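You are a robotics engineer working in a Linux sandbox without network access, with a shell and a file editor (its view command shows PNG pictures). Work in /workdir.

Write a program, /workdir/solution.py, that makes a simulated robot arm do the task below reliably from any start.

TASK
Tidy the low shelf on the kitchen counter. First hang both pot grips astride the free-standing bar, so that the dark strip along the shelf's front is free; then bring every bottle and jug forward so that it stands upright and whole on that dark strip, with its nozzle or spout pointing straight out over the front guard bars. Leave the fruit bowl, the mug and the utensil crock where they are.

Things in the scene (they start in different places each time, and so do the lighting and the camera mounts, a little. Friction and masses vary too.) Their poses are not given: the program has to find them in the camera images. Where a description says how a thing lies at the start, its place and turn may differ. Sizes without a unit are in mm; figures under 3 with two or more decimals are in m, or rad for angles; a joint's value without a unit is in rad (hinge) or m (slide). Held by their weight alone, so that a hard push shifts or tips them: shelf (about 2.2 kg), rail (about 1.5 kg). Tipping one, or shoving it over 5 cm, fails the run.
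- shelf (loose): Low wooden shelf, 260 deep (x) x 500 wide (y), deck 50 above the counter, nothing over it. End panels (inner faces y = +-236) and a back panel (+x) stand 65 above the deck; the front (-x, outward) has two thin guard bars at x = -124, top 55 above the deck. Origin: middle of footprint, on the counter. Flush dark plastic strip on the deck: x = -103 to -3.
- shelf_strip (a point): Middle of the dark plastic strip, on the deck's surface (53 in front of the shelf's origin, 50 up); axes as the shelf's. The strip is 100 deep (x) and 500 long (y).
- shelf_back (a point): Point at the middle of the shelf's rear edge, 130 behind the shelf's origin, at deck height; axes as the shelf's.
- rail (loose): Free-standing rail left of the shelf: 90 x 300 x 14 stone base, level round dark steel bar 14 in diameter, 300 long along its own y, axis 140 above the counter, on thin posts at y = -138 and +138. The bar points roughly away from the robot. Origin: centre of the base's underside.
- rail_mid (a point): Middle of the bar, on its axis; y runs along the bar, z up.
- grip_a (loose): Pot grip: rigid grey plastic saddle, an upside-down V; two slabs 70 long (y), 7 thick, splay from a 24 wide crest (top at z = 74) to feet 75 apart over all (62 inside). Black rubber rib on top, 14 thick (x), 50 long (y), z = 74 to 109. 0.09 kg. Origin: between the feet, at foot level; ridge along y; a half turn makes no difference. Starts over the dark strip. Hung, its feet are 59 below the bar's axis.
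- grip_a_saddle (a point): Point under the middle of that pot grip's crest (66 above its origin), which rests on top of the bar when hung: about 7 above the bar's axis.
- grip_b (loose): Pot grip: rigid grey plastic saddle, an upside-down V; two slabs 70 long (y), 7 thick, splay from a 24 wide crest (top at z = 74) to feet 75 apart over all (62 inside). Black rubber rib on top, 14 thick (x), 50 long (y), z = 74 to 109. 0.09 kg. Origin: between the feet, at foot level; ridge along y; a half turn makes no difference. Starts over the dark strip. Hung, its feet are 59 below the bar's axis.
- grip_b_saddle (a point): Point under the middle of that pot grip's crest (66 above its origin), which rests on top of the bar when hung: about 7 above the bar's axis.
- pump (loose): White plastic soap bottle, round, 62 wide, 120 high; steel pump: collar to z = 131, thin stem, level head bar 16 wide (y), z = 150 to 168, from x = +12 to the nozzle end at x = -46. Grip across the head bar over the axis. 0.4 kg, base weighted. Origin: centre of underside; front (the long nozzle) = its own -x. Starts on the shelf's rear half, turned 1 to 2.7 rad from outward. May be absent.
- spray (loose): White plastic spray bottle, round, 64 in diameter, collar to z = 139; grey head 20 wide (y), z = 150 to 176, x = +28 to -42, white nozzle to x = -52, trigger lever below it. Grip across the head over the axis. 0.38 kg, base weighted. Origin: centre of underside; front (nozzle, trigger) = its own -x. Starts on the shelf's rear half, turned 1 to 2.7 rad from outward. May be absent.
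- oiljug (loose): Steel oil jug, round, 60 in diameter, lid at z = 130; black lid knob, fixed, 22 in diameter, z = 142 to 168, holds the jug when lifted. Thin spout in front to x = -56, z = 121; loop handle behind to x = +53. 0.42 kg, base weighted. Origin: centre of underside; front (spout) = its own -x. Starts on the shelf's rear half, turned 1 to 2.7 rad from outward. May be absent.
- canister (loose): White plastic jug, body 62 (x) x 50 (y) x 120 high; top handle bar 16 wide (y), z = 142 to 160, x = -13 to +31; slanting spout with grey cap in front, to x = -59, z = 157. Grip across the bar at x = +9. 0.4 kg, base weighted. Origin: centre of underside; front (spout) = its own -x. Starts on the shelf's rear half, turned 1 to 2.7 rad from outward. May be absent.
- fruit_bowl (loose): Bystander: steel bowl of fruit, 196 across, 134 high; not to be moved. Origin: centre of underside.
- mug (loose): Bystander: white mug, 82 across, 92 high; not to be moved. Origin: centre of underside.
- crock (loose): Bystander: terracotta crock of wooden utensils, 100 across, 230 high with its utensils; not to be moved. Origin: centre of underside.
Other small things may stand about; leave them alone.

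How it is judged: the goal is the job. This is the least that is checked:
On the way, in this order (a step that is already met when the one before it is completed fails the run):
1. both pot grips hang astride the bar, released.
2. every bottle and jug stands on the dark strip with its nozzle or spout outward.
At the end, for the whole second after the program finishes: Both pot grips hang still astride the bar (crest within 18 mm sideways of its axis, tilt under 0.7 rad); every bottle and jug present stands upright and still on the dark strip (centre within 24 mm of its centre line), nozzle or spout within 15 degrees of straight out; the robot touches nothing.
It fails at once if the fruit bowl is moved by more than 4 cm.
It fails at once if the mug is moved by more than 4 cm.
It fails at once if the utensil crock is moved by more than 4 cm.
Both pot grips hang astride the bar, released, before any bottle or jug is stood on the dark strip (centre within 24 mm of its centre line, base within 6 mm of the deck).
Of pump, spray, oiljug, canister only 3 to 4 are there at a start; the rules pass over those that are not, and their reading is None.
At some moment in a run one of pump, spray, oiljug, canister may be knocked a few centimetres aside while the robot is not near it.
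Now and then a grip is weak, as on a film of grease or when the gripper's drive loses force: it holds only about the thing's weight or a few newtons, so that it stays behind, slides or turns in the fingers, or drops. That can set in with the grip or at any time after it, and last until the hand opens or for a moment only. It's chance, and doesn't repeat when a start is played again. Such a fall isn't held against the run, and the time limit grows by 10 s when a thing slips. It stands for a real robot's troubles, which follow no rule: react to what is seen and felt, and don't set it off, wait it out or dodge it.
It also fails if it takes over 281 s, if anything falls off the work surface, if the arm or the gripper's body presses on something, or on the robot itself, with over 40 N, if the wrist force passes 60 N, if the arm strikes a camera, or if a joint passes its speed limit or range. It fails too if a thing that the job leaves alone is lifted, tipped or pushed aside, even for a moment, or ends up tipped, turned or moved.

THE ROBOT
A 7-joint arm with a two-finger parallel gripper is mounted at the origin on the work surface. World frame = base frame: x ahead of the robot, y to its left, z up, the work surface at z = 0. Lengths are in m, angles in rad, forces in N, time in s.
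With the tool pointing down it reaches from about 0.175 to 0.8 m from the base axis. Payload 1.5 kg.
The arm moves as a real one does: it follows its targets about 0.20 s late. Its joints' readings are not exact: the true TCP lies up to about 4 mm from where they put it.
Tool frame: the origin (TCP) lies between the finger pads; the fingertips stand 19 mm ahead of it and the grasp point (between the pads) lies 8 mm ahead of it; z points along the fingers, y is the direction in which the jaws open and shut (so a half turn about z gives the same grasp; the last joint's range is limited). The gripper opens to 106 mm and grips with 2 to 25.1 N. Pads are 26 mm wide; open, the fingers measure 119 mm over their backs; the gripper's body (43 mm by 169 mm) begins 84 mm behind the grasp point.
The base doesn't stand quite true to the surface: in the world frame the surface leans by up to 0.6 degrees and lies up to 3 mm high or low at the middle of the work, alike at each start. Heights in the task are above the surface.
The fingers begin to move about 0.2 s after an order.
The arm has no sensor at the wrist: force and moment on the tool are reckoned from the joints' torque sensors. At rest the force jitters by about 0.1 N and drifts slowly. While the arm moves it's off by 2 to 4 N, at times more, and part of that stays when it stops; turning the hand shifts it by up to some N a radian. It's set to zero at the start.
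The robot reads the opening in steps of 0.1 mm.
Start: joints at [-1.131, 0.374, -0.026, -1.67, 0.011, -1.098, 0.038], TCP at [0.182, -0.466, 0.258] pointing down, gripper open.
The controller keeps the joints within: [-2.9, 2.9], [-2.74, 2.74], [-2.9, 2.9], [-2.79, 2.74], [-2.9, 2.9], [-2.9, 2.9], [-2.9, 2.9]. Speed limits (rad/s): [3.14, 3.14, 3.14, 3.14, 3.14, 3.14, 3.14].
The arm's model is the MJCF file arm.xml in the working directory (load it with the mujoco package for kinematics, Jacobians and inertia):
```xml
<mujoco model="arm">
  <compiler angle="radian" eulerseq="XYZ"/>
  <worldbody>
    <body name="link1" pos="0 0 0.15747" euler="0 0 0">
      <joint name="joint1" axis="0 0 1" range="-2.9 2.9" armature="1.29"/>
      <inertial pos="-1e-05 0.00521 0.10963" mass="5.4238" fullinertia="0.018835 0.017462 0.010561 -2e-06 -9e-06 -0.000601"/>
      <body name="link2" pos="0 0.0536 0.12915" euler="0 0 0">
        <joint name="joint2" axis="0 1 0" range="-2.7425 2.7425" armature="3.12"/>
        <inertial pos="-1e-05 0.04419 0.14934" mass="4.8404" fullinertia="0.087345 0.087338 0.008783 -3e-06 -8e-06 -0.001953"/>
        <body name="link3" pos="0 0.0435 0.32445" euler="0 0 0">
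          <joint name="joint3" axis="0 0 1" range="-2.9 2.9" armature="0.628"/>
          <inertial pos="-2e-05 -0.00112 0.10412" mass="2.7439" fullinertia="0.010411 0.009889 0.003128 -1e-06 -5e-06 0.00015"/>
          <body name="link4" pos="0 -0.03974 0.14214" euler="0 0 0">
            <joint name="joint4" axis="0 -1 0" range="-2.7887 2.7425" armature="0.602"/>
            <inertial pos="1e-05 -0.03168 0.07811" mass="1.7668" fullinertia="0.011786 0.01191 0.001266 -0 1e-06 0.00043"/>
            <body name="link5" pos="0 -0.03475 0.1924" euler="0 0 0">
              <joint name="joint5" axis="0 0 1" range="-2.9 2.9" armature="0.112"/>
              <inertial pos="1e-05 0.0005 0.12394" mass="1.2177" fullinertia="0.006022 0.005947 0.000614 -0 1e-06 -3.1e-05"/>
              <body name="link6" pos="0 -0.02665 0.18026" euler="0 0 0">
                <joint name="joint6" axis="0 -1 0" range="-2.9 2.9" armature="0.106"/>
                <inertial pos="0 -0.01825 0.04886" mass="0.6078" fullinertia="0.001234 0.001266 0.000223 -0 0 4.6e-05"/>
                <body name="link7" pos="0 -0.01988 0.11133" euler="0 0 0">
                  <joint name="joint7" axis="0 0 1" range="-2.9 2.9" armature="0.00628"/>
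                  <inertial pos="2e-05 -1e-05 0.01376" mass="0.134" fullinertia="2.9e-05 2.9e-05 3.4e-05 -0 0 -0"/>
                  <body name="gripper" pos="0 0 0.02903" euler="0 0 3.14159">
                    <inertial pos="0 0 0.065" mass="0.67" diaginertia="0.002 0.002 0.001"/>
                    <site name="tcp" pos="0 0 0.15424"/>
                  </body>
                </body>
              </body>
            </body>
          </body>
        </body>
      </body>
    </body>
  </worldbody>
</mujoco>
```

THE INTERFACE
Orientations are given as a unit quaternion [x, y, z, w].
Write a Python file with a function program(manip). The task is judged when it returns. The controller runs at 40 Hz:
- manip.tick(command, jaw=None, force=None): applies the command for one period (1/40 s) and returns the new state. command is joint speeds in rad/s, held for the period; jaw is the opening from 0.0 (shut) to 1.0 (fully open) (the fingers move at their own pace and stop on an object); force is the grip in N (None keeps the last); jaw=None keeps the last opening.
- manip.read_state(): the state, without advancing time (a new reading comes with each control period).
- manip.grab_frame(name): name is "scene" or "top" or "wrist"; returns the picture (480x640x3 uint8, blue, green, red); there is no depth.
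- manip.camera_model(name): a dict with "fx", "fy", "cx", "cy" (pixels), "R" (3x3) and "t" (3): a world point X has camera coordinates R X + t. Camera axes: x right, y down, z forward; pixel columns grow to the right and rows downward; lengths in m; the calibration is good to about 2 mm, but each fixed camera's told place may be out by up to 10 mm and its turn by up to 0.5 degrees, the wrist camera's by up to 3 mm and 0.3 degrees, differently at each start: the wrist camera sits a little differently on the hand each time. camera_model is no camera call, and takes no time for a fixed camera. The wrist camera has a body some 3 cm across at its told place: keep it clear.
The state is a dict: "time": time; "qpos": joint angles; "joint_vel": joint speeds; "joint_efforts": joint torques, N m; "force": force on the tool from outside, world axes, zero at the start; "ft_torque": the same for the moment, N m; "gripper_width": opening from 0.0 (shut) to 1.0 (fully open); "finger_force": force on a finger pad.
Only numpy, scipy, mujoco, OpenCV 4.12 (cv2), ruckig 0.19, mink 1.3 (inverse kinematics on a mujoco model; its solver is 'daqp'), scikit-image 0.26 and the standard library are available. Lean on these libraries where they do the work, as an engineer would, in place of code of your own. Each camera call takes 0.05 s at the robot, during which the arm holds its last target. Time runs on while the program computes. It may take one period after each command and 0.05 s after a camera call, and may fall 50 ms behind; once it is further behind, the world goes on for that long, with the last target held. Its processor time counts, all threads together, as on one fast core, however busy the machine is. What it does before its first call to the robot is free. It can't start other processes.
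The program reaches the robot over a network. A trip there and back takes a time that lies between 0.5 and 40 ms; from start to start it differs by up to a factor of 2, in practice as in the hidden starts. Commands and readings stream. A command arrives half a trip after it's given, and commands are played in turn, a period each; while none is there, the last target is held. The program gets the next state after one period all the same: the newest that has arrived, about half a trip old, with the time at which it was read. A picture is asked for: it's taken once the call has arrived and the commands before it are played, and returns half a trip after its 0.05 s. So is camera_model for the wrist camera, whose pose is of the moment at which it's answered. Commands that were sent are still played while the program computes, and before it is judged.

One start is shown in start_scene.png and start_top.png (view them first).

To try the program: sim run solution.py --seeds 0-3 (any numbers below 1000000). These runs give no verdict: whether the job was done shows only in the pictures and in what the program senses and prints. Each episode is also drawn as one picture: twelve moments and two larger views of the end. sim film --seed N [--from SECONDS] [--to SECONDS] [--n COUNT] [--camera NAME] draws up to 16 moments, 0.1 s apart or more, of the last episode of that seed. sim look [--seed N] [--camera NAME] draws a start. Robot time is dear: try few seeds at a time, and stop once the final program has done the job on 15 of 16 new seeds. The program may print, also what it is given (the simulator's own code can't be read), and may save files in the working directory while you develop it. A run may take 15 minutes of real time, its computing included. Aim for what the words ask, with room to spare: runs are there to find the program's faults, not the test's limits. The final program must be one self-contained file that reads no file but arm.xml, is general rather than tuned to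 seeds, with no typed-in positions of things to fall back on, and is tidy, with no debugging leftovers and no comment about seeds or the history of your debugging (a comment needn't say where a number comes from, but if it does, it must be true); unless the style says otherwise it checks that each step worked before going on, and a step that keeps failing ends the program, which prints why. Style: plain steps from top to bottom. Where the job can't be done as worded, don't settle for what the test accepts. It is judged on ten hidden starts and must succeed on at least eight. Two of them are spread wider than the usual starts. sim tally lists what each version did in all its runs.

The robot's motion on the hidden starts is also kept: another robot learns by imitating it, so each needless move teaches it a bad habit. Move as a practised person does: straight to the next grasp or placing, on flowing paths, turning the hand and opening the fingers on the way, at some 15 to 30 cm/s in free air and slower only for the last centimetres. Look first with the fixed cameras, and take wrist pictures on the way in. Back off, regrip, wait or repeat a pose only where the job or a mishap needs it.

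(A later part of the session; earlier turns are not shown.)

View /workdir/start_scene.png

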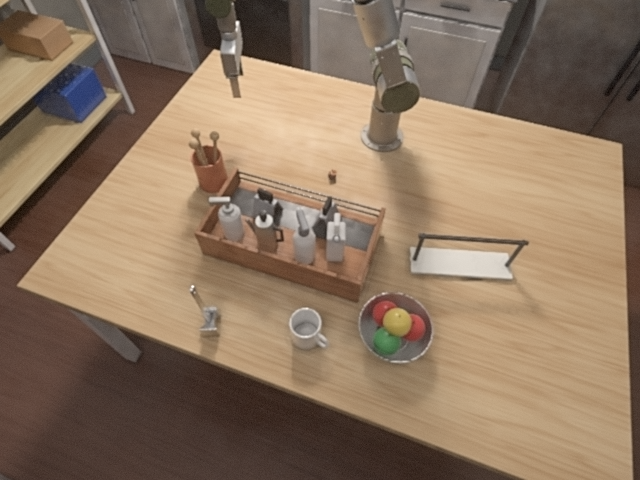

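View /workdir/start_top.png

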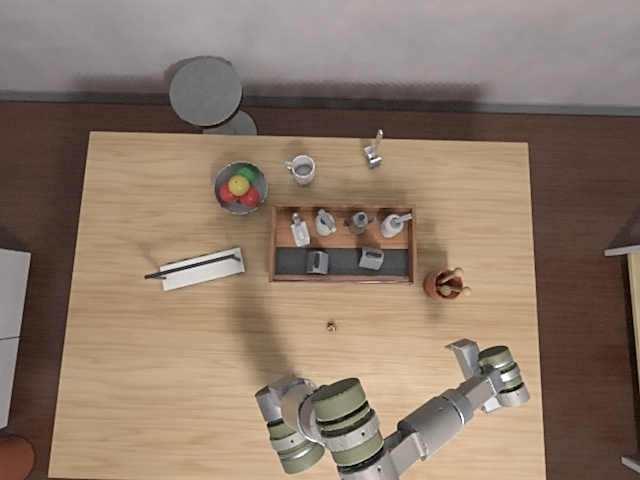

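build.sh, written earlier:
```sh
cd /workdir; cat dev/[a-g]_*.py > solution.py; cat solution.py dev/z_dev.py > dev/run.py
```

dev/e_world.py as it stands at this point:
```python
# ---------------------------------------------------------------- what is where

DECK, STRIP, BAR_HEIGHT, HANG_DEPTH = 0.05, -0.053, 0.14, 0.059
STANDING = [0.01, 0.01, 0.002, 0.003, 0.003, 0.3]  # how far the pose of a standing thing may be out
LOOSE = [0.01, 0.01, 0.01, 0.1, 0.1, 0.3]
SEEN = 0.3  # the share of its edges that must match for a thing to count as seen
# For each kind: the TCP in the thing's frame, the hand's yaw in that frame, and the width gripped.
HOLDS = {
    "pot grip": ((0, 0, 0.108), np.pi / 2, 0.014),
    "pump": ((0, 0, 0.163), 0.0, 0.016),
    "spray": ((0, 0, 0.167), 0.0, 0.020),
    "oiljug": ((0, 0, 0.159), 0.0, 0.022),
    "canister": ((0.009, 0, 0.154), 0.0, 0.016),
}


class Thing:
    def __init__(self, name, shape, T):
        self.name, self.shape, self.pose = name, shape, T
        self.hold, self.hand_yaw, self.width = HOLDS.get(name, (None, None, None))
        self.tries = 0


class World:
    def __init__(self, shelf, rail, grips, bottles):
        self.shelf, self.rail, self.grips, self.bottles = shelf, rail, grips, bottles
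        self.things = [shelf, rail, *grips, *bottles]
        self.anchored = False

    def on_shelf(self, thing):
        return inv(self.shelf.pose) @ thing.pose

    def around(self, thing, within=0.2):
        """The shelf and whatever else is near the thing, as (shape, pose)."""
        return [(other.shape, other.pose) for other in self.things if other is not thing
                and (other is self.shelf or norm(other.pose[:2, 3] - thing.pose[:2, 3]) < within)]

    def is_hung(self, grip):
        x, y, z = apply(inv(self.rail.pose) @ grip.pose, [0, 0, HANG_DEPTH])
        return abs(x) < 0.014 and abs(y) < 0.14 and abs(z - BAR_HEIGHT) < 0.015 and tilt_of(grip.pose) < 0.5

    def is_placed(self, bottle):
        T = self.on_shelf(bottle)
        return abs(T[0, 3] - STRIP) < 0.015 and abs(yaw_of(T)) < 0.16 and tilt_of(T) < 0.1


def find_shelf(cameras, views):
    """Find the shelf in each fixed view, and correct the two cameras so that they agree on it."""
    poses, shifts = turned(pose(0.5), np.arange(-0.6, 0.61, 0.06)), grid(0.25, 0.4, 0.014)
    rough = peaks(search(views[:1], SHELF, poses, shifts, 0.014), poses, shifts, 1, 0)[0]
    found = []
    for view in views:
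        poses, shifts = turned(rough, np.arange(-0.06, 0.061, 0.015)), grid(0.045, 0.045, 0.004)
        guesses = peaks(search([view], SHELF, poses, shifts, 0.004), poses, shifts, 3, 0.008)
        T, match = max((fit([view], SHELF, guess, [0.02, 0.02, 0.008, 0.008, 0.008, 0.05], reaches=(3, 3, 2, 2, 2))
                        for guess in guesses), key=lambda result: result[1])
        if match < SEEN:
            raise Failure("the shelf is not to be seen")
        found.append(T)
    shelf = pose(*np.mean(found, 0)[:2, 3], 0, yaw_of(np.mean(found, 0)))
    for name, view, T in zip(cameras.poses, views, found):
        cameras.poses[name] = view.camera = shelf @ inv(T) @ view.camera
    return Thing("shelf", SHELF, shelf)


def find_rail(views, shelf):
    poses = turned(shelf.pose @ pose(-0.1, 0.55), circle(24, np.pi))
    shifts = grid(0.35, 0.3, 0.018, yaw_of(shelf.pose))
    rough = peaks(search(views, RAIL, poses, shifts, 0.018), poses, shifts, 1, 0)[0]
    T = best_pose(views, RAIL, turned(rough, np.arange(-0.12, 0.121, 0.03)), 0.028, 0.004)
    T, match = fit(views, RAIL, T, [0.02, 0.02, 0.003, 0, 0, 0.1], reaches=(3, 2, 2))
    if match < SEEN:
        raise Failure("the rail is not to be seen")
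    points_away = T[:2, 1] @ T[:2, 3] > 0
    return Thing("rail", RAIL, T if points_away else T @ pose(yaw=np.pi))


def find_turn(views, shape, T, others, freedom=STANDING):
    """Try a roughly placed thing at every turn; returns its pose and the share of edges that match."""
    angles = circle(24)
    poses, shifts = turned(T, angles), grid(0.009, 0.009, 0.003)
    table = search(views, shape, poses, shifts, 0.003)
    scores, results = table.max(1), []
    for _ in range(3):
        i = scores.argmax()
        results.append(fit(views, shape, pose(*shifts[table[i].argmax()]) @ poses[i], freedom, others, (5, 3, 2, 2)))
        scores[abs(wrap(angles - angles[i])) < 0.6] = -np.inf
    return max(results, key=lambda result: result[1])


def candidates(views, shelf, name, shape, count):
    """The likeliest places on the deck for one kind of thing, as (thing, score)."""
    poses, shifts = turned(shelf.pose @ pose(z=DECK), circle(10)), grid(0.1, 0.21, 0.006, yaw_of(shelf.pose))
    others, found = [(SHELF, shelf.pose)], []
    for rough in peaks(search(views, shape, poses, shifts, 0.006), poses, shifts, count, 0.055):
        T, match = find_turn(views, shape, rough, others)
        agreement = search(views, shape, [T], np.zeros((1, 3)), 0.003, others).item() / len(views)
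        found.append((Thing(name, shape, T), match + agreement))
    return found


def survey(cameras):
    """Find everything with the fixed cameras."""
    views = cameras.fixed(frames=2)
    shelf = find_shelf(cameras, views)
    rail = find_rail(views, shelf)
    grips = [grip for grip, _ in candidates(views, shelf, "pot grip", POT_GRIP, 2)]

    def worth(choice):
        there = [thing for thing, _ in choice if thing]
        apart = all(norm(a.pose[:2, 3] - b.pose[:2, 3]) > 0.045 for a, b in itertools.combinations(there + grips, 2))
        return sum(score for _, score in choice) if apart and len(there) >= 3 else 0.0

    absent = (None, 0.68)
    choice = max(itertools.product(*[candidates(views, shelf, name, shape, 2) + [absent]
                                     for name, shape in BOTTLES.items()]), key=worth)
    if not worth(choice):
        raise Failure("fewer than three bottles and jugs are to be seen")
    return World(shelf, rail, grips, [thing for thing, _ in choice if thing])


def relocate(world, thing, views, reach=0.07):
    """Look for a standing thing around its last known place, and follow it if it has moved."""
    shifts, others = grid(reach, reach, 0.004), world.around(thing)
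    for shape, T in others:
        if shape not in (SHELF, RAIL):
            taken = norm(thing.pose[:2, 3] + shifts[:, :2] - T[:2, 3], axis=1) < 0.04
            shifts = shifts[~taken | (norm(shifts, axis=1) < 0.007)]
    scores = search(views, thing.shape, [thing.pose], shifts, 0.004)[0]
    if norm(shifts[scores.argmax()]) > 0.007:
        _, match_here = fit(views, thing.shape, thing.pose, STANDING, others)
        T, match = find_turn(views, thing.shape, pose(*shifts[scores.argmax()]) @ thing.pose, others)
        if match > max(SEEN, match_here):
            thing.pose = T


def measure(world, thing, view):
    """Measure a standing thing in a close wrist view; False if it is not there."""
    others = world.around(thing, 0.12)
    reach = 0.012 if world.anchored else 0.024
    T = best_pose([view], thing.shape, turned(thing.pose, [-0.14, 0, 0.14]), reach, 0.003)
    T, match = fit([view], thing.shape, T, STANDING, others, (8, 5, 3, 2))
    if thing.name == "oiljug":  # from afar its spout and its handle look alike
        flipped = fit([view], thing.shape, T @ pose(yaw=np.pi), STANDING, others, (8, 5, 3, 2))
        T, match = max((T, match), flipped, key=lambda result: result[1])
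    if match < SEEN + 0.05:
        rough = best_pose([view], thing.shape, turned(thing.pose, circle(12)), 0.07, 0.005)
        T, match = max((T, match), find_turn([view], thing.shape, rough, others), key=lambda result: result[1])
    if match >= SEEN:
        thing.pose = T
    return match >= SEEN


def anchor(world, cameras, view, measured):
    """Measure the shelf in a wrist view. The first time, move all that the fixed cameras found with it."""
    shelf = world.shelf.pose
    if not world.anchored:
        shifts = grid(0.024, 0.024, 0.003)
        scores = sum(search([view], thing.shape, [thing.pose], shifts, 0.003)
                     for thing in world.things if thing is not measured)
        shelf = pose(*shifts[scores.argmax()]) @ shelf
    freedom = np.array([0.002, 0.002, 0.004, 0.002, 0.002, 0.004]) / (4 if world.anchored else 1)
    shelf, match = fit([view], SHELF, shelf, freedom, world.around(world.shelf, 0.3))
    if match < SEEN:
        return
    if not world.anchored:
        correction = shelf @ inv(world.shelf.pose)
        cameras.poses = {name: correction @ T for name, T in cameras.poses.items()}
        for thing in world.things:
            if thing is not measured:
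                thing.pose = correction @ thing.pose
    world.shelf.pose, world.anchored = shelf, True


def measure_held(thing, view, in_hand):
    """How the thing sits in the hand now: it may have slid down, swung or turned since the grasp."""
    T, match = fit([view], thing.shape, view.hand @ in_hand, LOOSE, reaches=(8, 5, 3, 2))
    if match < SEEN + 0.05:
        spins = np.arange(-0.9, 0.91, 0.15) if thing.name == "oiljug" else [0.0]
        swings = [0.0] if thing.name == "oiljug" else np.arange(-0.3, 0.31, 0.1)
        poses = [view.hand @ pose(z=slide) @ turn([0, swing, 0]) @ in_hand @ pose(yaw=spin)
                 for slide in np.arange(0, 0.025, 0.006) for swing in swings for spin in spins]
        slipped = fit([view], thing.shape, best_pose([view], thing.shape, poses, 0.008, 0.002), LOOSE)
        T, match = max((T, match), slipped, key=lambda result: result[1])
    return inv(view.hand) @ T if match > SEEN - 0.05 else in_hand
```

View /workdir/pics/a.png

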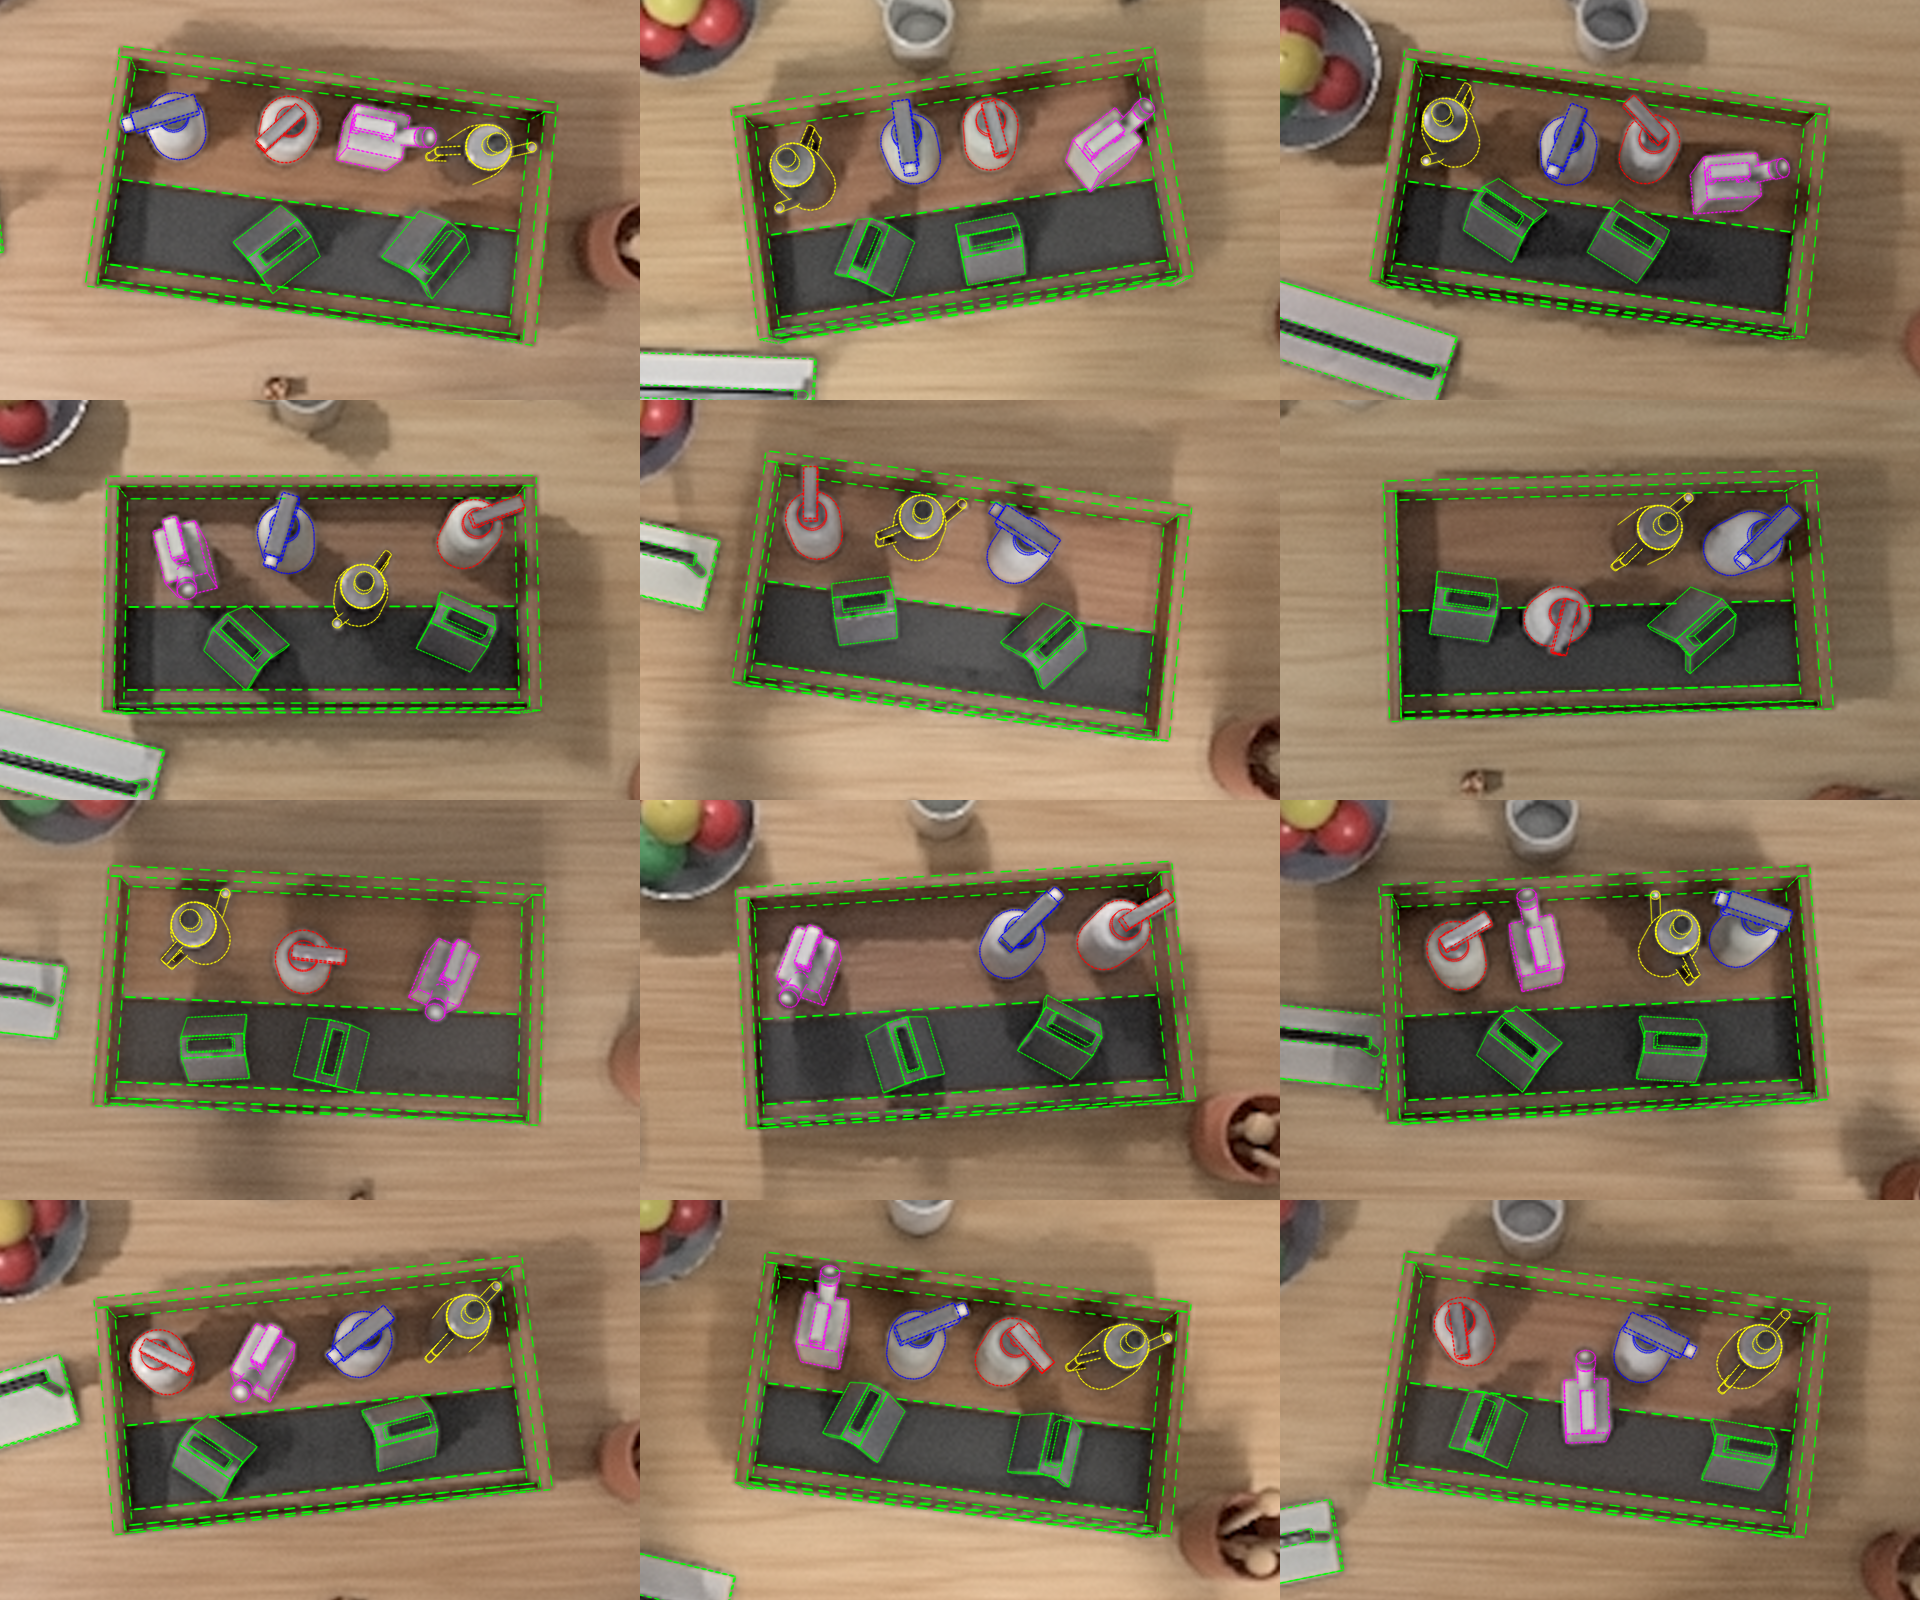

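```bash
cd /workdir; sed -i 's/candidates(views, shelf, name, shape, 2) + \[absent\]/candidates(views, shelf, name, shape, 3) + [absent]/' dev/e_world.py
cat > dev/go.sh <<'E'
cd /workdir; sim run ${2:-dev/run.py} --seeds $1 > data/last.txt
while read l; do echo "$l"; case "$l" in "seed "*:*) s=$(echo $l | cut -d' ' -f2 | tr -d :);; "rec "*) t=${l#rec }; mv data/r_$t.pkl data/run$s.pkl; mv data/r_$t.txt data/run$s.txt; grep -E "${F:-.}" data/run$s.txt;; esac; done < data/last.txt
E
sh dev/build.sh; sh dev/go.sh 0-1
```

```text
seed 0: ran (29.42 s, 4.49 s of it while the program computed)
peaks (forces smoothed over 0.04 s; joint_speed as a share of its limit): {'wrist_N': 6.58, 'joint_speed': 0.35}
printed:
The pot grip is not where it should be; looking for it.
The pot grip is not where it should be; looking for it.
Stopped: the pot grip is lost.
rec b7f2af
1.04   cand pot grip [1.05, 0.98]
1.33   cand pump [1.5, 1.14, 0.8]
1.70   cand spray [1.38, 1.06, 0.67]
2.07   cand oiljug [1.18, 0.62, 0.54]
2.28   cand canister [1.22, 0.71, 0.69]
2.28 survey 3048ms  [471.5 -156.9 0.0 y-8.1 t0.0] rail[-104.9 522.5 2.2 y16.6 t0.0] pot grip[-60.5 42.1 50.5 y-134.8 t0.0] pot grip[-43.6 -128.7 50.1 y-125.2 t0.0] pump[71.9 49.1 50.5 y-39.5 t0.0] spray[60.0 173.7 51.1 y-65.4 t0.0] oiljug[71.7 -163.3 49.4 y98.6 t0.0] canister[74.1 -46.2 50.5 y85.2 t0.0]
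3.99 measure pot grip True [-7.1 1.2 -1.0 y5.1 t0.0] 13ms [0.51]
5.47   anchor [470.8 -155.1 -0.2 y-8.0 t0.0] 26ms [0.86]
5.47   path pot grip 0.00 0ms []
9.22   carry True w13.9
9.28   held [-1.2 -2.4 -5.2 y0.1 t0.5] 3ms [0.55]
10.63   rail [-109.2 518.7 -1.2 y16.6 t0.1] 0.67
11.07   check True [1.0 43.8 81.8 y-179.1 t2.1] 197ms [0.3]
13.86 measure pot grip True [-0.5 1.2 1.6 y0.1 t0.1] 14ms [0.51]
15.31   anchor [470.1 -154.9 -1.1 y-8.0 t0.0] 12ms [0.85]
15.31   path pot grip 0.00 7ms []
18.36   carry True w13.7
18.42   held [0.3 -1.6 -6.9 y0.0 t0.2] 1ms [0.55]
19.74   rail [-107.3 516.5 -0.2 y16.5 t0.1] 0.68
20.18   check False [0.2 -56.9 93.7 y178.2 t1.1] 178ms [0.23]
20.18 ** The pot grip is not where it should be; looking for it.
22.43 FOUND [-86.0 463.5 49.9 y-165.7 t0.0] 1027ms [0.31, 0.32, 0.05, 0.23, 0.29, 0.11]
22.99 measure pot grip True [0.1 0.6 0.5 y1.5 t0.0] 11ms [0.37]
24.47   anchor [470.1 -154.9 -1.1 y-8.0 t0.0] 0ms [0.0]
24.47   path pot grip 0.00 0ms []
24.87   carry False w27.7
24.87 ** The pot grip is not where it should be; looking for it.
28.12 ** Stopped: the pot grip is lost.
seed 1: ran (20.02 s, 4.2 s of it while the program computed)
peaks (forces smoothed over 0.04 s; joint_speed as a share of its limit): {'wrist_N': 4.69, 'joint_speed': 0.24}
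printed:
The pot grip is not where it should be; looking for it.
The pot grip is not where it should be; looking for it.
Stopped: the pot grip is lost.
rec 8f7f4a
1.73   cand pot grip [1.19, 1.19]
2.06   cand pump [1.24, 1.37, 0.85]
2.48   cand spray [1.36, 1.09, 0.71]
2.86   cand oiljug [1.36, 0.6, 0.52]
3.17   cand canister [1.08, 0.76, 0.68]
3.17 survey 3150ms  [582.8 -21.1 0.0 y7.2 t0.0] rail[-172.8 359.5 -0.4 y-10.5 t0.0] pot grip[-58.8 -26.3 49.8 y-177.0 t0.0] pot grip[-49.1 112.1 49.7 y60.5 t0.0] pump[66.9 -44.6 50.5 y6.2 t0.0] spray[64.6 49.0 50.3 y-0.2 t0.0] oiljug[49.5 177.9 49.8 y-25.4 t0.0] canister[28.1 -170.2 50.2 y119.1 t0.0]
5.78 measure pot grip True [2.6 6.6 0.7 y-1.5 t0.1] 11ms [0.59]
7.26   anchor [580.9 -26.0 -3.3 y7.1 t0.0] 28ms [0.75]
7.26   path pot grip 0.00 0ms []
10.01   carry True w13.7
10.07   held [0.2 -2.0 -6.9 y0.0 t0.3] 3ms [0.55]
11.40   rail [-174.1 353.8 1.5 y-10.4 t0.2] 0.82
11.83   check False [0.6 41.9 81.0 y179.0 t4.3] 139ms [0.19]
11.83 ** The pot grip is not where it should be; looking for it.
13.82 FOUND [-159.9 396.6 50.1 y166.5 t0.0] 1054ms [0.32, 0.33, 0.13, 0.17, 0.17, 0.04]
14.43 measure pot grip True [-1.7 -0.4 -0.2 y-176.8 t0.0] 83ms [0.35, 0.36, 0.36, 0.06]
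15.90   anchor [580.9 -26.0 -3.3 y7.1 t0.0] 12ms [0.08]
15.90   path pot grip 0.00 0ms []
16.30   carry False w31.1
16.30 ** The pot grip is not where it should be; looking for it.
18.73 ** Stopped: the pot grip is lost.
seed 0 drawn, picture: /workdir/pics/film_15_0.png
seed 1 drawn, picture: /workdir/pics/film_15_1.png
2 run
```

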